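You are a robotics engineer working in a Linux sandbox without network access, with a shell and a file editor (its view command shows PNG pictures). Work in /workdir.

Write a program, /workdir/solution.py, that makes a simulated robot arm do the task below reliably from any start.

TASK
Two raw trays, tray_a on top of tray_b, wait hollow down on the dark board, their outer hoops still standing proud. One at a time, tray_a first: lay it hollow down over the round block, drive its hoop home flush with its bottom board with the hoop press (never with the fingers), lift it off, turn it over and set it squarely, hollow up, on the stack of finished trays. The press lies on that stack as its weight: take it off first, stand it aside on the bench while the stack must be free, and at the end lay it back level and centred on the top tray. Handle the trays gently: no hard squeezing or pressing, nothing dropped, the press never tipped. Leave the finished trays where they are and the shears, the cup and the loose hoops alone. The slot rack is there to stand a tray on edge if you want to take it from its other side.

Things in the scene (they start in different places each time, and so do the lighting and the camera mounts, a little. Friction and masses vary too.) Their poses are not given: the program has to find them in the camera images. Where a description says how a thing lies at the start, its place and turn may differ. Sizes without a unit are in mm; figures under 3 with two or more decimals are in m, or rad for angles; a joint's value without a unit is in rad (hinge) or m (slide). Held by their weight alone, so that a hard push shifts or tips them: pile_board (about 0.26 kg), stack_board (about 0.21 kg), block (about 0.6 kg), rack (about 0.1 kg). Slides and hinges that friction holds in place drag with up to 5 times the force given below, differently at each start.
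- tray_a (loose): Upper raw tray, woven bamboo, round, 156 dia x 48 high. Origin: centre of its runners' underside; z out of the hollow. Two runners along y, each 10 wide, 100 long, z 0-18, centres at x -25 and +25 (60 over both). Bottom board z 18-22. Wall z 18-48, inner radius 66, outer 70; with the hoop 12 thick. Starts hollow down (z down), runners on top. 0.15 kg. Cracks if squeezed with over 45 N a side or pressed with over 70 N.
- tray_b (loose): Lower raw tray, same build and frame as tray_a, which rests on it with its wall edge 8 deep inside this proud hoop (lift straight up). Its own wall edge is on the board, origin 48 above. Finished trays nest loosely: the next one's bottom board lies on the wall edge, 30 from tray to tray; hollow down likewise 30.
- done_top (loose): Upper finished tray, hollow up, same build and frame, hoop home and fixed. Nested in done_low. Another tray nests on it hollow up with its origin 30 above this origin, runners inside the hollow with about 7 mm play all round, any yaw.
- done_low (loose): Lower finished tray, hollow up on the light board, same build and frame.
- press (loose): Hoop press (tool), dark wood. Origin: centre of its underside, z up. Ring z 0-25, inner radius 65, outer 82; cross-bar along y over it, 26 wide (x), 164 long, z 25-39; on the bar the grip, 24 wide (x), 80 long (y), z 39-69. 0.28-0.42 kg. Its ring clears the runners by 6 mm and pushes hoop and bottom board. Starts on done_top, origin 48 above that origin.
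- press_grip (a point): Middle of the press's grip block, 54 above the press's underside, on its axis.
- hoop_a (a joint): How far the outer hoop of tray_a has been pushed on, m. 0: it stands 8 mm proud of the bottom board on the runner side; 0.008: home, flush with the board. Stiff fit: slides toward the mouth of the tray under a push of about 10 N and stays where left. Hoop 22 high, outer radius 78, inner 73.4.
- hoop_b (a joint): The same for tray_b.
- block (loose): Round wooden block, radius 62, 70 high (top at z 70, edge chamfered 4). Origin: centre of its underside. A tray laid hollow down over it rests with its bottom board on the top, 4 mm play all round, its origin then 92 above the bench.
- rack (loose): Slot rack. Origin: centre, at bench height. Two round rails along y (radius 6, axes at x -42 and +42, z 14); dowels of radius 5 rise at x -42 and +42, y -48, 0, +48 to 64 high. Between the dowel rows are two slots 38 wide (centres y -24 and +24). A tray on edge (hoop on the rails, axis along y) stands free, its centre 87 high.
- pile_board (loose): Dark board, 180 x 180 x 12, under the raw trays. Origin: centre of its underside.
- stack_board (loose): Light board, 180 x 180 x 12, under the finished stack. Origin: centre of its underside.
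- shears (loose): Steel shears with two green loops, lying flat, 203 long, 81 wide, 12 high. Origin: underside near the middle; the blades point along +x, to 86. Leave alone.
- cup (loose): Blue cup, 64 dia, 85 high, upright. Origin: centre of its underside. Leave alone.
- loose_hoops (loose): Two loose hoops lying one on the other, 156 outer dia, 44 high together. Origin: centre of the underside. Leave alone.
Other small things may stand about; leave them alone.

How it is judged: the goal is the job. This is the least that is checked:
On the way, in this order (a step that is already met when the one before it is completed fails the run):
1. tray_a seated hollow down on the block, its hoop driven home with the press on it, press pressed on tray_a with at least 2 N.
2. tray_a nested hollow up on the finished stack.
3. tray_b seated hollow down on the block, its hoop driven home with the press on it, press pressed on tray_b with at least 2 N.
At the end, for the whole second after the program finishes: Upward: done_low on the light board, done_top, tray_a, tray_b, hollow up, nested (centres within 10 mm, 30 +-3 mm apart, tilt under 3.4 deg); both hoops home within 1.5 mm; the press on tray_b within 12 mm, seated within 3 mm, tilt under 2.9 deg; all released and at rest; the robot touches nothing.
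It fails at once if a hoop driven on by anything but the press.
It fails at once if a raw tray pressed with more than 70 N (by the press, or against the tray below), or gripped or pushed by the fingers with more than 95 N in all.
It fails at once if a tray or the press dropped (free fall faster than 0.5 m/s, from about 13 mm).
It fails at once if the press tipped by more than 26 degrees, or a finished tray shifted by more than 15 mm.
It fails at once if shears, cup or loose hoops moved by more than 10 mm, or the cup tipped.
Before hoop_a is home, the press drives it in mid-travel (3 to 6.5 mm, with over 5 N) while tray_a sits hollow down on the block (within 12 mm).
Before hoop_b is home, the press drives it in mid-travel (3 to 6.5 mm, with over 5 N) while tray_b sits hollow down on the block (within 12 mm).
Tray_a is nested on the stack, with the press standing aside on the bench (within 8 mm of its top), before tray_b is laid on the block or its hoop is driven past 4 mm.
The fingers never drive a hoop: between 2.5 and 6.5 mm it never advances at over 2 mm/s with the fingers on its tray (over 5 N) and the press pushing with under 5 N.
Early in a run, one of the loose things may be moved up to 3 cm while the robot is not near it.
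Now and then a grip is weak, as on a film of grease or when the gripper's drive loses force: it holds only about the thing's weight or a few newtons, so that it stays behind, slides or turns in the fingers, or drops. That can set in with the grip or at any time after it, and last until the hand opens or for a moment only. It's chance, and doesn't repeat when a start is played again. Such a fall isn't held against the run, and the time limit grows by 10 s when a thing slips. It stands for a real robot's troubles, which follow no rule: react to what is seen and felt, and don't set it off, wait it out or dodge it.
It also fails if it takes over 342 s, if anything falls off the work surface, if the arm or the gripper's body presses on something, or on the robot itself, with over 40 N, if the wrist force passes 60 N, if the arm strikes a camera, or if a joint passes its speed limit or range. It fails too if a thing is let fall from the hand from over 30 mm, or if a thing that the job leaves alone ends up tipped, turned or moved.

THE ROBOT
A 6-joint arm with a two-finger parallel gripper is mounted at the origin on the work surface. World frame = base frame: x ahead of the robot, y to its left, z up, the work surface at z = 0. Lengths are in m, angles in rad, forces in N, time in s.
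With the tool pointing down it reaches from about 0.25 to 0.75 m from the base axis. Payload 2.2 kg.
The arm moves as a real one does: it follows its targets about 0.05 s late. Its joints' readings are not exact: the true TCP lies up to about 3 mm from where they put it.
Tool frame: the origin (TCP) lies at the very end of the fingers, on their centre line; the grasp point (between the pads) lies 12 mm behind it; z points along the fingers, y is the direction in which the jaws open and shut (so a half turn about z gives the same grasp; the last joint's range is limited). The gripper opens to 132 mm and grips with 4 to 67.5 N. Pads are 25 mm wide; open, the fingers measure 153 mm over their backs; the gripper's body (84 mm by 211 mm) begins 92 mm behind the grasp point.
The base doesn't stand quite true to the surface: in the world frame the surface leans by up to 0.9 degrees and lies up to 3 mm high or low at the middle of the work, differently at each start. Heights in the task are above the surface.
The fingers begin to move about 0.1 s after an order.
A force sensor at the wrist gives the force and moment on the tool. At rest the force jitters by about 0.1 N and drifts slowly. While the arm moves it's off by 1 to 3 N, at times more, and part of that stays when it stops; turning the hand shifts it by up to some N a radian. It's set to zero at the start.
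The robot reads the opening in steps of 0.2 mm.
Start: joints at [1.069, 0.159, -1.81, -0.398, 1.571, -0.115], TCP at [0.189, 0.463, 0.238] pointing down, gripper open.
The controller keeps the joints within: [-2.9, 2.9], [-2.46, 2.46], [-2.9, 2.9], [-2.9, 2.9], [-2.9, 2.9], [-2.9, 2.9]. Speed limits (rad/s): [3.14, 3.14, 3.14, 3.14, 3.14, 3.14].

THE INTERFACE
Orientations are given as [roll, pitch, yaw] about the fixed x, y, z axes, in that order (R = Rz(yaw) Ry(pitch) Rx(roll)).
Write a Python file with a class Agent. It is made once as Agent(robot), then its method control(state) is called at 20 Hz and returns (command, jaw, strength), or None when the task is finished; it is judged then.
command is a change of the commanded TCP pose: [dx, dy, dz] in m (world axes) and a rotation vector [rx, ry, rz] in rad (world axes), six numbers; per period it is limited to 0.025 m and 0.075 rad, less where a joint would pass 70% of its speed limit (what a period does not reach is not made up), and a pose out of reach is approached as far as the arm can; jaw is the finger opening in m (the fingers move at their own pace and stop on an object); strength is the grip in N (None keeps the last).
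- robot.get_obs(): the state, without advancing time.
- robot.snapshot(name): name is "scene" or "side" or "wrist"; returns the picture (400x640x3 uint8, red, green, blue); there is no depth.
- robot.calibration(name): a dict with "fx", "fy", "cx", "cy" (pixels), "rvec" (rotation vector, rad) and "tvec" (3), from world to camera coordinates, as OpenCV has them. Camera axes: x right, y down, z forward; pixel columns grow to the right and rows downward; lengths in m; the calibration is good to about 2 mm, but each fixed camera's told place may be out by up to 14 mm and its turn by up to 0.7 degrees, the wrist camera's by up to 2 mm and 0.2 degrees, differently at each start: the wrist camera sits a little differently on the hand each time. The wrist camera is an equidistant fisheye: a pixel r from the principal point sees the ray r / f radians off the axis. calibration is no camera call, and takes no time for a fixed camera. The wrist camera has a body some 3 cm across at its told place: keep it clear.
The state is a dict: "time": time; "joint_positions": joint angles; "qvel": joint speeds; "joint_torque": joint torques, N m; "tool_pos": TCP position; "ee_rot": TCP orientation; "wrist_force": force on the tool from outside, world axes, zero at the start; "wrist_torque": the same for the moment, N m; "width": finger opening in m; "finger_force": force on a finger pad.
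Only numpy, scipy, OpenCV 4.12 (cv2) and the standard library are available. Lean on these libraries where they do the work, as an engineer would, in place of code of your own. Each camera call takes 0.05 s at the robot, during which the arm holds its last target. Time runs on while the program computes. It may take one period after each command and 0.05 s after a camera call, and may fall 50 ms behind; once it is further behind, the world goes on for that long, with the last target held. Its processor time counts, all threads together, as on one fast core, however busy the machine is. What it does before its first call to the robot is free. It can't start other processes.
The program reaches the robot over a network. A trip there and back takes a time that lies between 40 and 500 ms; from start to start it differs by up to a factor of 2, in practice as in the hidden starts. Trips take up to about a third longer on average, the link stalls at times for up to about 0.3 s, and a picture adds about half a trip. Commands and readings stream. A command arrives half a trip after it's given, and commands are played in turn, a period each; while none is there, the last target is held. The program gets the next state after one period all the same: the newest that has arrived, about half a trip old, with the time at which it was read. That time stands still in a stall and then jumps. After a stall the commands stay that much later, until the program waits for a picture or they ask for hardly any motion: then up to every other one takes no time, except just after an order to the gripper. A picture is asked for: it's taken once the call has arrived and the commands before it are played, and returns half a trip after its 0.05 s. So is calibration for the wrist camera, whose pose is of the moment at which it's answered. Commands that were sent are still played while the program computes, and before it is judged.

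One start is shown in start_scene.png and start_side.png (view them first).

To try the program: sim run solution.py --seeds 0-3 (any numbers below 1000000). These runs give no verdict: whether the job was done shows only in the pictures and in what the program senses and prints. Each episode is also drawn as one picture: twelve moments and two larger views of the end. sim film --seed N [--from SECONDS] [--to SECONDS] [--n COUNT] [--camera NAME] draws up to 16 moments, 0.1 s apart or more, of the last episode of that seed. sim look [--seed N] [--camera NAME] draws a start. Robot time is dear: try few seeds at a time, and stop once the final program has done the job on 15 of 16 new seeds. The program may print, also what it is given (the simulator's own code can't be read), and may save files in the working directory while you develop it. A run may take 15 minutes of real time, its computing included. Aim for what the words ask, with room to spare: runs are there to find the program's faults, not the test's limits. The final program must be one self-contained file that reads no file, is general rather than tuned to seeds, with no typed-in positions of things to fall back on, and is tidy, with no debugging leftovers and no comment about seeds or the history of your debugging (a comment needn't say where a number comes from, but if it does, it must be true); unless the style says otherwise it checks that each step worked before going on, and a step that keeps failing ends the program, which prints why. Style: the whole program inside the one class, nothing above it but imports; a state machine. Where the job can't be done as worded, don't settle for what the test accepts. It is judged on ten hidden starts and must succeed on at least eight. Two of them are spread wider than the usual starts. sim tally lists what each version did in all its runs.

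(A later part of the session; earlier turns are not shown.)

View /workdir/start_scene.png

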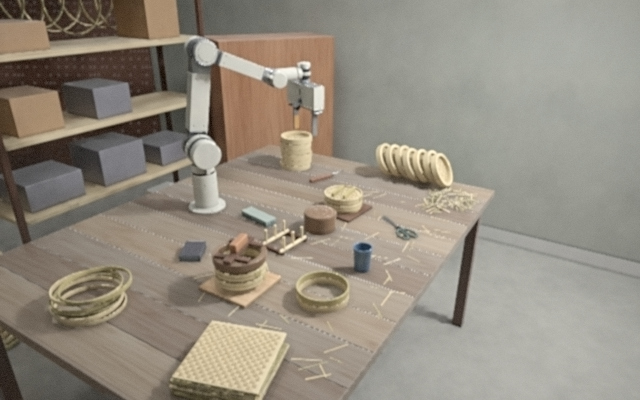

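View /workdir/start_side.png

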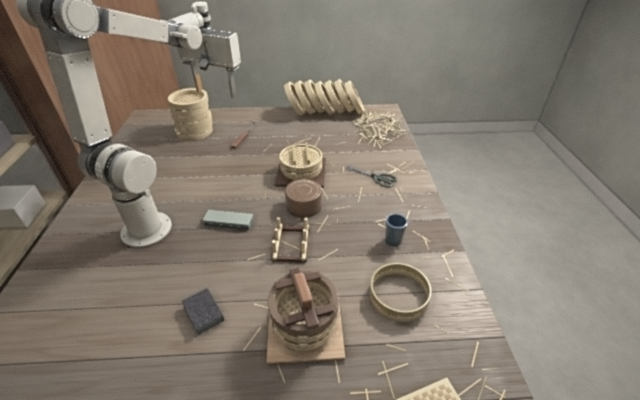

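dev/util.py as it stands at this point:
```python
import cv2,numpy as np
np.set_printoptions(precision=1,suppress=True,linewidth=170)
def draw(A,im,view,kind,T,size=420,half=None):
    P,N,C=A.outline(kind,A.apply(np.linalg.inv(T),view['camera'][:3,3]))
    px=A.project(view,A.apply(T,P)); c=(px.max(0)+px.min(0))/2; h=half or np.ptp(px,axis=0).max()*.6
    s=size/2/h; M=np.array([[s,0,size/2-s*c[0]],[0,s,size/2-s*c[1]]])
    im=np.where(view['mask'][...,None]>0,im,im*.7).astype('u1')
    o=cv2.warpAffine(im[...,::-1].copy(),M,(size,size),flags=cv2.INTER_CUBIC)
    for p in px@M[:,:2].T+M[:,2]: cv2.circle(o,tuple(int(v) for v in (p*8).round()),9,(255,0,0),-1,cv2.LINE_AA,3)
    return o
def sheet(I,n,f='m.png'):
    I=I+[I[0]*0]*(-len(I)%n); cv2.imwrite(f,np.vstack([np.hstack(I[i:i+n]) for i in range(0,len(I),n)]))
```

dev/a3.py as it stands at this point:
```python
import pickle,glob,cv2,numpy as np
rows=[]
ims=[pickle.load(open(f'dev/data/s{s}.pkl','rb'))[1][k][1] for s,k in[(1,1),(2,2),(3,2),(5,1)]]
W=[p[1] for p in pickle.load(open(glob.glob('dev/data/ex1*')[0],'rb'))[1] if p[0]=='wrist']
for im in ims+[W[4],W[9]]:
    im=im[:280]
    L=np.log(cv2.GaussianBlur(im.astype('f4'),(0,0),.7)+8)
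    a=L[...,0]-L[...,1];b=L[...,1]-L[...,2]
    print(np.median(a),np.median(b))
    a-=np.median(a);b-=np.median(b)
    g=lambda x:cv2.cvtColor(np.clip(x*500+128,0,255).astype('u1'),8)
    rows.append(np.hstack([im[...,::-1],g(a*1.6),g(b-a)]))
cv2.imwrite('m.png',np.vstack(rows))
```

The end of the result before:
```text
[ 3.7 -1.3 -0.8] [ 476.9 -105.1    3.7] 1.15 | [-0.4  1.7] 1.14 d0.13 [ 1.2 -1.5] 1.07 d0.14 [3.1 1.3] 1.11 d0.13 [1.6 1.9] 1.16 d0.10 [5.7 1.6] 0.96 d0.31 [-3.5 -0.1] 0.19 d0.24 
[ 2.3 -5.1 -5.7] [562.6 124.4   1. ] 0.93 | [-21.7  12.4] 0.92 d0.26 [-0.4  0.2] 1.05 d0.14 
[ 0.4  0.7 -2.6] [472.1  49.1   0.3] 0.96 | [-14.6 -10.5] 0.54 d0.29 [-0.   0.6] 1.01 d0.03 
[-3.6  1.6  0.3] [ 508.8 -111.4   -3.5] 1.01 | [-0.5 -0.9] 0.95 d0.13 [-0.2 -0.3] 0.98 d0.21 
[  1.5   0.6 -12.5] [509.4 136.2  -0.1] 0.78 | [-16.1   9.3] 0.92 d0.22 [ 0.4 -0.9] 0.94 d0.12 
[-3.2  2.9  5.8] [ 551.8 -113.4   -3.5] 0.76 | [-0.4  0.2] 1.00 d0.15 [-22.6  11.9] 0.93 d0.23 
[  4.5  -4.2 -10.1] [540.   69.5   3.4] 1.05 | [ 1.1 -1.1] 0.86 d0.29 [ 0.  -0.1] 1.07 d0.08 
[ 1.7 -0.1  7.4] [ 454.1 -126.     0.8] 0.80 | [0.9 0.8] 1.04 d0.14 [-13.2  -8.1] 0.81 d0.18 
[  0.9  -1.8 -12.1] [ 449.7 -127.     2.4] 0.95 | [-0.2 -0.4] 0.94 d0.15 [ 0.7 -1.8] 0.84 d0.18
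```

```bash
cd /workdir; cat > dev/head.txt <<'E'
from collections import Counter
from itertools import product

import cv2
import numpy as np
from scipy.spatial.transform import Rotation


class Agent:
    """Drives the hoops of two raw trays home and nests the trays on the finished stack.

    A state machine. Each state is a generator that yields one command a period and returns the
    next state; a failed check raises Fault, which leads to the state `recover`.
    Poses are 4x4 matrices in m. Everything is found with the wrist camera and by touch.
    """

    class Fault(Exception):
        """A step did not work."""

    PERIOD = 0.05
    MAX_TRIES = 4
    MID_REACH = 0.45
    REACH = (0.22, -0.56), (0.70, 0.56)
    UP = np.array([0.0, 0.0, 1.0])

    # Arm: shoulder height, upper arm, forearm, wrist link, sideways offset, wrist to TCP.
    LINKS = 0.2472, 0.3709, 0.2933, 0.1676, 0.0572, 0.2614
    JOINT_RANGE = np.array([2.75, 2.3, 2.7, 2.7, 2.85, 2.78])

    # Grips: width of the part held, opening beforehand, force.
    GRIPS = {"press": (0.080, 0.096, 50), "runners": (0.060, 0.076, 28), "rim": (0.013, 0.034, 30)}

    # Heights of origins above the bench.
    PILE_TOP, STACK_TOP, ON_BLOCK, TRAY_PITCH, TRAY_HEIGHT = 0.090, 0.042, 0.092, 0.030, 0.048

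    # Vision. Shapes are in mm: a turned profile (r, z), boxes (centre, half size), rods (ends,
    # radius) and rings (centre, radius, side seen from; a negative radius is an inner edge).
    RED, YELLOW, GREEN, LIGHT, BAMBOO = range(5)
    CELL = 0.003
    HAND_ROW = 280
    LEVEL = (0.03, 0.03, 0.005, 0.002, 0.002, 0.3)
    SEATED = (0.03, 0.03, 0.0002, 0.001, 0.001, 0.3)
    FREE = (0.03, 0.03, 0.03, 0.2, 0.2, 0.2)
    TRAYS = ("pile", "raw", "tray")
    RUNNERS = dict(boxes=[((x, 0, 9), (5, 50, 9)) for x in (-25, 25)], box_channel=GREEN)
    PROUD_HOOP = dict(rings=[((0, 0, 11), -73.4, -1)], ring_channel=BAMBOO)
    WALL_EDGE = dict(rings=[((0, 0, 48), -66, 1)], ring_channel=BAMBOO)
    SHAPES = {
        "raw": dict(profile=[(77, 10.5), (78, 12), (78, 30), (70, 48)], channel=YELLOW,
                    **PROUD_HOOP, **RUNNERS),
        "pile": dict(profile=[(77, 10.5), (78, 12), (78, 60), (70, 78)], channel=YELLOW,
                     **PROUD_HOOP, **RUNNERS),
        "tray": dict(profile=[(77, 18.5), (78, 20), (78, 38), (77, 39.5), (70, 48)], channel=YELLOW,
                     **WALL_EDGE, **RUNNERS),
        "stack": dict(profile=[(78, -10), (78, 38), (77, 39.5), (70, 48)], channel=YELLOW, **WALL_EDGE),
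        "press": dict(profile=[(82, 0), (82, 25)], channel=RED, box_channel=RED,
                      boxes=[((0, 0, 32), (13, 82, 7)), ((0, 0, 54), (12, 40, 15)),
                             ((0, 47.5, 31), (54, 9, 6)), ((0, -47.5, 31), (54, 9, 6))]),
        "rack": dict(rods=[((x, -70, 14), (x, 70, 14), 6) for x in (-42, 42)], channel=BAMBOO,
                     rings=[((x, y, 64), 5, 1) for x in (-42, 42) for y in (-48, 0, 48)],
                     boxes=[((0, y, 4), (36, 6, 4)) for y in (-62, 62)],
                     ring_channel=BAMBOO, box_channel=RED),
    }

    def __init__(self, robot):
        cv2.setNumThreads(1)
        self.robot = robot
        self.at = {}                # poses of press, block, rack, stack (its top tray), pile, tray
        self.levels = {}            # measured points of the bench
        self.plane = np.zeros(3)    # bench height and slopes
        self.done = 0               # trays nested so far
        self.home = False           # the hoop of the tray in work is home
        self.thing = None           # what is being handled: "press" or "tray"
        self.held = None            # its pose in the tool frame while it is in the hand
        self.held_width = 0.0
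        self.jaw, self.strength = 0.132, 20
        self.trips = []
        self.machine = self.run()

    def control(self, state):
        self.state = state
        command = next(self.machine, None)
        return None if command is None else (command, self.jaw, self.strength)

    def run(self):
        state, failures = self.survey, Counter()
        while state:
            try:
                state = yield from state()
            except self.Fault as fault:
                print(f"{self.state['time']:.0f} s, {state.__name__}: {fault}")
                return

    # ------------------------------------------------------------------ states

    def next_job(self):
        if self.done == 2:
            return self.replace_press
        if not self.home:
            return self.drive_hoop if self.on_block() else self.lay_tray
        return self.rack_tray if self.at["tray"][2, 2] < -0.5 else self.nest_tray

    def on_block(self):
        T = self.at["tray"]
        d = T[:3, 3] - self.at["block"][:3, 3]
        return np.hypot(d[0], d[1]) < 0.008 and abs(d[2] - self.ON_BLOCK) < 0.007 and T[2, 2] < -0.99

    def survey(self):
        self.target = self.tool()
        lens = yield from self.settle()
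        self.focal, self.principal = np.array([[lens["fx"], lens["fy"]], [lens["cx"], lens["cy"]]])
        camera = self.pose(lens["tvec"])
        camera[:3, :3] = Rotation.from_rotvec(lens["rvec"]).as_matrix()
        self.mount = np.linalg.inv(camera @ self.tool())
        views = []
        for x, y, yaw in ((0.40, 0.32, 0.3), (0.45, 0, 0), (0.40, -0.32, -0.3)):
            yield from self.move(self.pose((x, y, 0.34), "zx", (yaw, np.pi)))
            views.append((yield from self.look()))
        self.target[:3, 3] = self.tool()[:3, 3]
        self.overview = views
        for name, height in (("rack", 0), ("pile", self.PILE_TOP),
                             ("press", self.STACK_TOP + self.TRAY_HEIGHT), ("block", 0)):
            T, support = self.search(name, views, height, *self.REACH)
            self.at[name] = T
            if name != "block":
                self.learn_bench(name, T, height)
        self.at["tray"] = self.at["pile"]
        self.at["stack"] = self.lying(self.at["press"][:2, 3], self.STACK_TOP, 0)
        self.spot = self.free_spot()
        return self.calibrate

    def calibrate(self):
        """Two looks at the press with the hand turned differently give the camera's true place."""
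        T = self.at["press"]
        yaw = self.hand_yaw(self.choose(self.press_grasps(), T))
        seen = []
        for turn in (-1.6 * np.sign(yaw - np.arctan2(T[1, 3], T[0, 3])), 0):
            view = yield from self.look_down(T, yaw + turn)
            T = self.find_again("press", T, [view])
            seen.append((view["tool"][:2, :2], self.fit("press", self.lying(T[:2, 3], 0.09, self.yaw_of(T)), [view], self.SEATED)[0][:2, 3]))
        (Ra, a), (Rb, b) = seen
        error = np.linalg.solve(Ra - Rb, a - b)
        self.note("mount", error * 1000)
        self.check(np.linalg.norm(error) < 0.005, "the two looks at the press disagree")
        self.mount[:2, 3] -= error
        self.at["press"] = T
        return self.park_press

    def park_press(self):
        yield from self.take_press()
        self.learn_bench("press", self.at["press"], 0.09)
        yield from self.stand_press_aside()
        yield from self.look_at_stack()
        return self.next_job()

    def lay_tray(self):
        self.thing = "tray"
        T = self.at["tray"]
        kind = "pile" if self.done == 0 else "raw"
        grasps = [self.pose((0, 0, 0.018), "z", (a,)) for a in (np.pi / 2, -np.pi / 2)]
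        view = yield from self.look_down(T, self.hand_yaw(self.choose(grasps, T)))
        T = self.at["tray"] = self.at["pile"] = self.find_again(kind, T, [view])
        yield from self.take(self.choose(grasps, T), "runners")
        self.learn_bench("pile", self.at["tray"], self.PILE_TOP - self.done * self.TRAY_PITCH)
        yaw = self.nearest_yaw(self.yaw_of(self.at["rack"]), self.yaw_of(T))
        view = yield from self.carry_beside(self.lying(self.at["block"][:2, 3], self.ON_BLOCK, yaw, True))
        self.at["block"], support = self.fit_block(self.at["block"], [view])
        self.check(support > 0.4, "the block is not seen")
        yield from self.lower(self.lying(self.at["block"][:2, 3], self.ON_BLOCK, yaw, True), 0.026)
        self.learn_bench("block", self.tool() @ self.held, self.ON_BLOCK)
        yield from self.release("runners")
        view = yield from self.look_down(self.at["tray"], self.hand_yaw(self.target))
        self.at["tray"], support = self.fit("raw", self.at["tray"], [view], self.SEATED)
        self.check(support > 0.4 and self.on_block(), "the tray is not seated on the block")
        return self.next_job()

    def drive_hoop(self):
        yield from self.take_press()
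        T = self.at["tray"]
        yaw = self.carry_yaw(T)
        goal = self.lying(T[:2, 3], self.height(T) - 0.010, yaw)
        yield from self.carry_above(goal)
        yield from self.lower(goal, 0.010)
        z0, f0 = self.tool()[2, 3], self.unloaded
        while self.state["wrist_force"][2] - f0 < 45 and self.tool()[2, 3] > z0 - 0.012:
            yield self.step(self.shifted(self.target, -self.UP * 0.0015 * self.PERIOD))
        self.note("pressed", (z0 - self.tool()[2, 3]) * 1000)
        self.home = True
        yield from self.stand_press_aside()
        return self.next_job()

    def rack_tray(self):
        self.thing = "tray"
        T = self.at["tray"]
        slot = self.choose_slot()
        mouth = (self.at["rack"] @ slot)[:3, 2]
        view = yield from self.look_down(T, np.arctan2(-mouth[1], -mouth[0]))
        T, support = self.fit("tray", T, [view], self.SEATED)
        if T[:3, 1] @ mouth < 0:
            T = T @ self.pose(axes="z", angles=(np.pi,))
        self.at["tray"] = T
        yield from self.take(T @ self.slant_grasp(), "runners")
        view = yield from self.carry_above(self.at["rack"] @ slot)
        self.at["rack"] = self.find_again("rack", self.at["rack"], [view])
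        yield from self.lower(self.at["rack"] @ slot, 0.045)
        yield from self.release("runners")
        return self.next_job()

    def nest_tray(self):
        self.thing = "tray"
        T = self.at["tray"]
        grasp = self.choose(self.rim_grasps(T), T)
        centre = self.apply(T, (0, 0, 0.03))
        pose = self.pose(centre, "zyx", (self.hand_yaw(grasp), -0.7, np.pi)) @ self.pose((-0.02, 0, -0.15))
        yield from self.travel(pose)
        view = yield from self.look()
        T, support = self.fit("tray", T, [view], (0.003, 0.01, 0.001, 0.1, 0.1, 0.1))
        self.at["tray"] = T
        yield from self.take(self.choose(self.rim_grasps(T), T), "rim")
        yield from self.carry_above(self.nest_pose())
        yield from self.lower(self.nest_pose(), 0.018)
        yield from self.release("rim")
        self.done, self.home = self.done + 1, False
        yield from self.look_at_stack()
        self.at["tray"] = self.shifted(self.at["pile"], -self.UP * self.TRAY_PITCH)
        return self.next_job()

    def replace_press(self):
        yield from self.take_press()
        T = self.at["stack"]
        goal = self.lying(T[:2, 3], self.height(T) + self.TRAY_HEIGHT, self.carry_yaw(T))
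        yield from self.carry_above(goal)
        yield from self.lower(goal, 0)
        yield from self.release("press")
        view = yield from self.look_down(goal, self.hand_yaw(self.target))
        self.fit("press", goal, [view])
        return None

    # ------------------------------------------------------------------ handling

    def note(self, *a):
        pass

    def check(self, condition, complaint):
        if not condition:
            raise self.Fault(complaint)

    def kind(self):
        return "press" if self.thing == "press" else "tray" if self.home else "raw"

    def height(self, T):
        return T[2, 3] - self.bench(T[:2, 3])

    def look(self):
        yield from self.wait(0.25)
        image = self.robot.snapshot("wrist")
        self.state = self.robot.get_obs()
        return self.make_view(image, self.tool(), self.state["width"])

    def look_down(self, T, yaw):
        pose = self.pose(T[:3, 3], "zx", (yaw, np.pi)) @ self.pose((-0.04, 0.01, -0.09 - 0.05 * (T[2, 2] > 0)))
        yield from self.travel(pose)
        return (yield from self.look())

    def find_again(self, kind, T, views):
        T, support = self.search(kind, views, self.height(T), T[:2, 3] - 0.045, T[:2, 3] + 0.045, 1)
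        self.check(support > 0.35, f"the {kind} is not seen")
        return T

    def look_at_stack(self):
        T = self.lying(self.at["stack"][:2, 3], self.STACK_TOP + self.done * self.TRAY_PITCH, 0)
        view = yield from self.look_down(T, np.clip(self.hand_yaw(self.target), -1.7, 1.7))
        self.at["stack"], support = self.fit("stack", T, [view], self.SEATED)

    def take_press(self):
        self.thing = "press"
        T = self.at["press"]
        view = yield from self.look_down(T, self.hand_yaw(self.choose(self.press_grasps(), T)))
        T = self.at["press"] = self.find_again("press", T, [view])
        yield from self.take(self.choose(self.press_grasps(), T), "press")

    def stand_press_aside(self):
        goal = self.lying(self.spot, 0, 0)
        goal = self.lying(self.spot, 0, self.carry_yaw(goal))
        yield from self.carry_above(goal)
        yield from self.lower(goal, 0)
        self.learn_bench("spot", self.tool() @ self.held, 0)
        yield from self.release("press")

    def take(self, grasp, grip):
        width, self.jaw, self.strength = self.GRIPS[grip]
        if grip == "rim":
            yield from self.travel(grasp @ self.pose((0, 0, -0.045)))
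            yield from self.move(grasp, 0.06)
            yield from self.wait(0.15)
        else:
            yield from self.travel(self.shifted(grasp, self.UP * 0.04))
            yield from self.move(self.shifted(grasp, self.UP * 0.006), 0.1)
            touched = yield from self.feel(0.014)
            self.check(touched is not None, "the fingers touch nothing")
            self.note("touch", (touched - grasp[2, 3]) * 1000)
            self.at[self.thing] = self.shifted(self.at[self.thing], self.UP * (touched - grasp[2, 3]))
            yield from self.move(self.shifted(grasp, self.UP * (touched + 0.001 - grasp[2, 3])))
        self.jaw = 0.0
        yield from self.wait(0.45)
        yield from self.settle()
        self.held_width = self.state["width"]
        self.note("grip", self.held_width, self.state["finger_force"])
        self.check(abs(self.held_width - width) < 0.005, "the fingers missed their hold")
        self.held = np.linalg.inv(self.tool()) @ self.at[self.thing]

    def release(self, grip):
        self.at[self.thing], self.held = self.tool() @ self.held, None
        self.jaw = self.GRIPS[grip][1]
        yield from self.wait(0.5)
        yield from self.move(self.target @ self.pose((0, 0, -0.04)), 0.15)

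    def carry_above(self, goal, aside=(0, 0, 0)):
        """Bring the held thing over its goal and see how it sits in the hand."""
        tool = self.shifted(goal, aside) @ np.linalg.inv(self.held)
        yield from self.travel(tool, descend=False)
        view = yield from self.look()
        T, support = self.fit(self.kind(), view["tool"] @ self.held, [view], (0.01, 0.01, 0.0005, 0.02, 0.02, 0.05))
        self.check(support > 0.3, "it is not seen in the hand")
        if self.held_width > 0.03:
            T, support = self.fit(self.kind(), view["tool"] @ self.held, [view], (0.01, 0.01, 0.0002, 0.001, 0.001, 0.01))
        self.held = np.linalg.inv(view["tool"]) @ T
        self.hide(view, T, self.hull())
        return view

    def carry_beside(self, goal):
        side = (goal @ np.linalg.inv(self.held))[:3, 1] * 0.16
        side = min(side, -side, key=lambda d: abs(np.linalg.norm(goal[:2, 3] + d[:2]) - 0.45))
        return (yield from self.carry_above(goal, side))

    def lower(self, goal, entry):
        tool = goal @ np.linalg.inv(self.held)
        yield from self.move(self.shifted(tool, self.UP * (self.target[2, 3] - tool[2, 3])))
        yield from self.move(self.shifted(tool, self.UP * (entry + 0.006)), 0.2)
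        if entry:
            yield from self.wait(0.2)
            yield from self.move(self.shifted(tool, self.UP * 0.004), 0.02)
        touched = yield from self.feel(0.014)
        self.check(touched is not None, "it touches nothing")
        self.note("landed", (touched - tool[2, 3]) * 1000)
        yield from self.move(self.shifted(tool, self.UP * (touched - tool[2, 3])))
        yield from self.settle()

    def feel(self, depth):
        yield from self.settle()
        self.unloaded, end = self.state["wrist_force"][2], self.target[2, 3] - depth
        while self.target[2, 3] > end:
            yield self.step(self.shifted(self.target, -self.UP * 0.003 * self.PERIOD))
            if self.state["wrist_force"][2] - self.unloaded > 3:
                return self.state["tool_pos"][2]

    # ------------------------------------------------------------------ planning

    @staticmethod
    def nearest_yaw(yaw, near, period=np.pi):
        return yaw + period * round((near - yaw) / period)

    @staticmethod
    def hand_yaw(tool):
        return np.arctan2(tool[1, 0], tool[0, 0])

    def carry_yaw(self, goal):
        """Yaw for the held press at a goal: as it is, unless the last joint would near its limit."""
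        yaw, bearing = self.angles(self.target)[0], np.arctan2(goal[1, 3], goal[0, 3])
        return self.yaw_of(self.target @ self.held) + np.clip(yaw, bearing - 1.5, bearing + 1.5) - yaw

    def press_grasps(self):
        return [self.pose((0, 0, 0.039), "zx", (a, np.pi)) for a in (0, np.pi)]

    def slant_grasp(self):
        """Across the runners, leaning 45 degrees to the tray's +y, a finger corner on the board."""
        return self.pose((0, 0.004, 0.009), "xz", (np.pi / 4, -np.pi / 2))

    def rim_grasps(self, T):
        level = np.arctan2(-T[2, 0], T[2, 1])
        places = (level, level + np.pi) if T[2, 2] < 0.9 else np.arange(0, 2 * np.pi, np.pi / 6)
        grasps = []
        for place, lean, flip in product(places, np.radians(np.arange(-40, 41, 5)), (-1, 1)):
            tip = (0.0715, -0.010 * np.sin(lean), 0.0255 + 0.0125 * abs(np.sin(lean)))
            grasps.append(self.pose(axes="z", angles=(place,))
                          @ self.pose(tip, "xz", (np.pi - lean, flip * np.pi / 2)))
        return grasps

    def grasp_cost(self, T, grasp):
        tool = T @ grasp
        q = self.joints(tool)
        if tool[2, 2] > -0.33 or tool[2, 0] < -0.75 or q is None:
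            return np.inf
        room = min(self.clearance(tool), self.clearance(tool @ self.pose((0, 0, -0.045))))
        return (10 * (1 - abs(grasp[2, 2])) + 200 * max(0.012 - room, 0) + max(abs(q[5]) - 1.7, 0)
                + 2 * max(abs(q[2]) - 2.3, 0) + 0.05 * abs(q - self.state["joint_positions"]).max())

    def choose(self, grasps, T):
        grasp = min(grasps, key=lambda g: self.grasp_cost(T, g))
        self.check(self.grasp_cost(T, grasp) < np.inf, "no grasp is within reach")
        return T @ grasp

    def choose_slot(self):
        """The tray's pose in the rack's frame that leaves most room for taking it by the rim."""
        def cost(slot):
            T = self.at["rack"] @ slot
            return self.grasp_cost(T, self.slant_grasp()) + min(self.grasp_cost(T, g) for g in self.rim_grasps(T))
        return min((self.pose((0, y, 0.087), "zx", (a, np.pi / 2)) @ self.pose((0, 0, -0.033))
                    for y, a in product((-0.024, 0.024), (0, np.pi))), key=cost)

    def nest_pose(self):
        T, S = self.target @ self.held, self.at["stack"]
        goals = [self.lying(S[:2, 3], self.height(S) + self.TRAY_PITCH, a) for a in np.arange(0, 2 * np.pi, 0.05)]

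        def cost(goal):
            q = self.joints(goal @ np.linalg.inv(self.held))
            return np.inf if q is None else np.linalg.norm(self.turn_between(T, goal)) + 3 * max(abs(q[5]) - 2.4, 0)
        return min(goals, key=cost)

    def obstacles(self):
        """Standing things, other than the one being handled, as rows of x, y, radius, top."""
        sizes = dict(block=(0.062, 0.070), rack=(0.075, 0.064), stack=(0.078, 0.048), press=(0.082, 0.069))
        rows = [(*self.at[name][:2, 3], radius, self.at[name][2, 3] + top)
                for name, (radius, top) in sizes.items() if name != self.thing]
        xy = self.at["pile"][:2, 3]
        return np.array(rows + [(*xy, 0.078, self.bench(xy) + 0.06)])

    def clearance(self, tool):
        """Least distance of the gripper's body, the camera and the wrist from things and bench."""
        q = self.joints(tool)
        if q is None:
            return -1.0
        wrist, pitch = self.apply(tool, (0, 0, -self.LINKS[5])), q[1] - q[2] + q[3]
        link = self.pose(wrist, "zy", (q[0], pitch))
        body = self.apply(tool, self.box_points((0, 0, -0.149), (0.042, 0.106, 0.045), 7))
        balls = np.vstack([np.c_[body, np.zeros(len(body))], np.r_[wrist, 0.06],
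                           np.r_[(tool @ self.mount)[:3, 3], 0.03],
                           np.r_[self.apply(link, (0, 0, -self.LINKS[3])), 0.07]])
        things = self.obstacles()
        beside = np.linalg.norm(balls[:, None, :2] - things[:, :2], axis=2) - things[:, 2]
        gaps = np.maximum(beside, balls[:, 2:3] - things[:, 3]).min(1)
        return (np.minimum(gaps, balls[:, 2] - 0.025) - balls[:, 3]).min()

    def hull(self):
        """Points around the handled thing, in its frame."""
        a = np.linspace(0, 2 * np.pi, 24, endpoint=False)
        rims = ((0.084, 0), (0.084, 0.04)) if self.thing == "press" else ((0.06, 0), (0.08, 0.014), (0.078, 0.048))
        return np.vstack([np.c_[r * np.cos(a), r * np.sin(a), z + 0 * a] for r, z in rims])

    def free_spot(self):
        """Bare bench for the press, near the block and the stack but out of the rack's way."""
        grid, maps, seen = self.plan_view(self.overview, (0.05, -0.7), (0.85, 0.7), 0.01)
        odd = (abs(maps[..., self.RED]) > 0.11) | (maps[..., self.YELLOW] > 0.09) | ~seen
        odd = cv2.morphologyEx(odd.astype(np.uint8), cv2.MORPH_OPEN, np.ones((3, 3), np.uint8))
        room = cv2.distanceTransform(1 - odd, cv2.DIST_L2, 5) * self.CELL
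        away = {name: np.linalg.norm(grid[..., :2] - T[:2, 3], axis=2) for name, T in self.at.items()}
        room = np.minimum(room, np.min(list(away.values()), 0) - 0.1)
        radius = np.hypot(grid[..., 0], grid[..., 1])
        cost = (away["block"] + 0.5 * away["stack"] + 30 * (0.13 - room).clip(0)
                + 3 * (0.3 - away["rack"]).clip(0) + 100 * ((radius < 0.32) | (radius > 0.66)))
        self.note("spot", room.ravel()[cost.argmin()], grid.reshape(-1, 3)[cost.argmin(), :2])
        self.odd = odd
        return grid.reshape(-1, 3)[cost.argmin(), :2]

    # ------------------------------------------------------------------ motion

    def tool(self):
        return self.pose(self.state["tool_pos"], "zyx", self.state["ee_rot"][::-1])

    def joints(self, tool):
        """Joint angles for a tool pose; None if it is out of reach or near a joint's limit."""
        base, upper, fore, link, offset, hand = self.LINKS
        x, y, z = tool[:3, 3] - hand * tool[:3, 2]
        if np.hypot(x, y) < 0.2:
            return None
        q1 = np.arctan2(y, x) - np.arcsin(offset / np.hypot(x, y))
        c, s = np.cos(q1), np.sin(q1)
        out, side, up = np.array([[c, s, 0], [-s, c, 0], [0, 0, 1]]) @ tool[:3, :3]
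        pitch = np.arctan2(-up[2], out[2])
        u, v = c * x + s * y - link * np.sin(pitch), z - base - link * np.cos(pitch)
        bend = (u * u + v * v - upper ** 2 - fore ** 2) / (2 * upper * fore)
        if abs(bend) > 0.97:
            return None
        q3 = -np.arccos(bend)
        q2 = np.arctan2(u, v) + np.arctan2(fore * np.sin(q3), upper + fore * bend)
        q = np.array([q1, q2, q3, pitch - q2 + q3, np.arccos(-side[2]), np.arctan2(-side[0], -side[1])])
        return q if (abs(q) < self.JOINT_RANGE).all() else None

    def angles(self, tool):
        """Yaw, pitch and roll, with the yaw counted the way the last joint turns."""
        yaw, pitch, roll = Rotation.from_matrix(tool[:3, :3]).as_euler("ZYX")
        q = self.joints(tool)
        self.check(q is not None, "a pose is out of reach")
        return np.array([self.nearest_yaw(yaw, q[0] - q[5], 2 * np.pi), pitch, roll])

    def step(self, goal):
        command = np.r_[goal[:3, 3] - self.target[:3, 3], self.turn_between(self.target, goal)]
        self.target = goal
        return command

    def wait(self, seconds):
        for _ in range(round(seconds / self.PERIOD)):
            yield np.zeros(6)

    def settle(self):
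        """Wait until all commands are played and the readings have caught up."""
        yield from self.wait(0.15)
        before = self.state["time"]
        lens = self.robot.calibration("wrist")
        self.state = self.robot.get_obs()
        self.trips.append(self.state["time"] - before)
        return lens

    def between(self, start, goal):
        """The straight way from one tool pose to another, turning about the held thing's middle."""
        pivot = np.zeros(3) if self.held is None else self.apply(self.held, (0, 0, 0.03))
        a, b = (np.r_[self.apply(T, pivot), self.angles(T)] for T in (start, goal))

        def way(u):
            x = a + u * (b - a)
            return self.pose(x[:3], "zyx", x[3:]) @ self.pose(-pivot)
        return way

    def move(self, goal, speed=0.45):
        way = self.between(self.target, goal)
        poses = [way(u) for u in np.linspace(0, 1, 11)]
        q = [self.joints(T) for T in poses]
        self.check(all(x is not None for x in q), "the way is out of reach")
        pace = 1.0 if self.held is None else 0.8
        time = 10 * max(abs(np.diff(q, axis=0)).max() / (1.7 * pace),
                        *(max(np.linalg.norm(self.turn_between(a, b)) / (1.4 * pace),
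                              np.linalg.norm((b - a)[:3, 3]) / speed) for a, b in zip(poses, poses[1:])))
        ramp = np.hanning(int(np.clip(time * 30, 4, 10)) + 2)[1:-1]
        rate = np.convolve(np.ones(int(time / self.PERIOD) + 1), ramp)
        for u in np.cumsum(rate) / rate.sum():
            self.check(self.held is None or self.state["width"] > self.held_width - 0.006,
                       f"the {self.thing} slipped out of the fingers")
            yield self.step(way(u))

    def travel(self, goal, descend=True):
        """Up, across and down, clear of everything that stands along the way."""
        if self.held is None:
            points = self.box_points((0, 0, 0), (0.013, self.jaw / 2 + 0.011, 0), 3)
        else:
            points = self.apply(self.held, self.hull())
        things = list(self.obstacles())
        for name, top in (("tray", 0.03), ("press", 0.04)):
            if self.held is None or name != self.thing:
                x, y, z = self.apply(self.at[name], (0, 0, 0.03))
                things.append((x, y, 0.082, z + min(top + 0.08 * np.hypot(*self.at[name][:2, 2]), 0.08)))
        things = np.array(things)
        way = self.between(self.target, goal)
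        swept = np.array([self.apply(way(u), points) for u in np.linspace(0, 1, 15)])
        near = np.linalg.norm(swept.reshape(-1, 1, 3)[..., :2] - things[:, :2], axis=2).min(0) < things[:, 2] + 0.03
        safe = things[near, 3].max(initial=0.08) + 0.02
        lowest = swept[..., 2].min(1)
        rise = np.linspace(max(safe - lowest[0], 0), max(safe - lowest[-1], 0), 15)
        rise += max((safe - 0.005 - lowest - rise).max(), 0)
        if rise[0] > 0.002:
            yield from self.move(self.shifted(self.target, self.UP * rise[0]), 0.3 if self.held is None else 0.12)
        yield from self.move(self.shifted(goal, self.UP * rise[-1]))
        if descend and rise[-1] > 0:
            yield from self.move(goal, 0.25)

E
cat dev/head.txt dev/vision.txt > solution.py
cat > dev/wrap.txt <<'E'


import pickle, traceback
Base = Agent
class Agent(Base):
    def __init__(s, robot):
        super().__init__(robot); s.L=[]; s.V=[]; s.F=[]; np.set_printoptions(precision=2,suppress=True,linewidth=170)
    def note(s,*a): print('%.1f'%s.state['time'],*[round(x,4) if isinstance(x,float) else x for x in a])
    def make_view(s,image,tool,width):
        v=super().make_view(image,tool,width); v['id']=len(s.V); s.V.append(dict(im=image,tool=tool,width=width,mount=s.mount.copy(),t=s.state['time'],plane=s.plane.copy(),at=dict(s.at),held=s.held,done=s.done,home=s.home,thing=s.thing)); return v
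    def fit(s,kind,guess,views,*a,**k):
        T,sup=super().fit(kind,guess,views,*a,**k); s.F.append((s.state['time'],kind,guess,T,sup,[v['id'] for v in views])); return T,sup
    def fit_block(s,guess,views):
        T,sup=super().fit_block(guess,views); s.F.append((s.state['time'],'block',guess,T,sup,[v['id'] for v in views])); return T,sup
    def where(s):
        g=s.machine;n=[]
        while g is not None and hasattr(g,'gi_code'): n.append(g.gi_code.co_name); g=g.gi_yieldfrom
        return '/'.join(n[1:])
    def dump(s): pickle.dump(dict(L=s.L,V=s.V,F=s.F,focal=getattr(s,'focal',0),principal=getattr(s,'principal',0)),open('/workdir/dev/data/r_SEED.pkl','wb'))
    def control(s,st):
        try: c=super().control(st)
        except Exception: print(traceback.format_exc()); c=None
        s.L.append((dict(s.state),s.target,s.where(),s.jaw))
        if c is None or len(s.L)%1000==0: s.dump()
        if c is None: print('trip',np.median(s.trips),'done',s.done)
        return c
E
cat > dev/go.sh <<'E'
#!/bin/bash
cd /workdir
for s in "$@"; do (cat solution.py; sed "s/SEED/$s/" dev/wrap.txt; [ -n "$EXTRA" ] && cat $EXTRA) > dev/run.py; sim run dev/run.py --seeds $s; done
E
chmod +x dev/go.sh
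cat > dev/show.py <<'E'
import sys,pickle; sys.path.insert(0,'/workdir')
from solution import *
from util import *
def load(s):
    D=pickle.load(open(f'/workdir/dev/data/r_{s}.pkl','rb'));A=Agent(None);A.focal=D['focal'];A.principal=D['principal']
    A.SHAPES['block']=dict(profile=[(62,0),(62,66),(58,70)],channel=0)
    def view(i):
        v=D['V'][i];A.mount=v['mount'];A.plane=v['plane'];A.at=dict(v['at']);A.done=v['done'];A.home=v['home'];A.thing=v['thing'];A.held=v['held'];w=A.make_view(v['im'],v['tool'],v['width']);w['im']=v['im'];return w
    return A,D,view
if __name__=='__main__':
    A,D,view=load(sys.argv[1]);t0,t1=(map(float,sys.argv[2:4]) if len(sys.argv)>2 else (8,999));I=[]
    F=[f for f in D['F'] if t0<=f[0]<=t1]
    for n,(t,kind,g,T,sup,ids) in enumerate(F):
        same=[f for f in F if f[:2]==(t,kind)]
        if len(same)>6 and F[n] is not same[-1]: continue
        print('%.1f'%t,kind,ids,T[:3,3]*1000,'d',(T-g)[:3,3]*1000,np.degrees(A.turn_between(g,T)),'%.2f'%sup)
        if F[n] is not same[-1]: continue
        v=view(ids[-1]);o=draw(A,v['im'],v,kind,T,360);cv2.putText(o,'%.0f %s %.2f'%(t,kind,sup),(4,16),0,.55,(0,0,255),2);I.append(o)
    sheet(I,5)
E
python3 - <<'E'
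import pickle,glob,numpy as np
from solution import Agent
log,_=pickle.load(open(glob.glob('dev/data/ex1*')[0],'rb'));A=Agent(None);e=0
for l in log[::10]:
    A.state=l[0];e=max(e,abs(A.joints(A.tool())-l[0]['joint_positions']).max())
print('ik err',e)
E
```

```text
ik err 0.0003134469147296759
```

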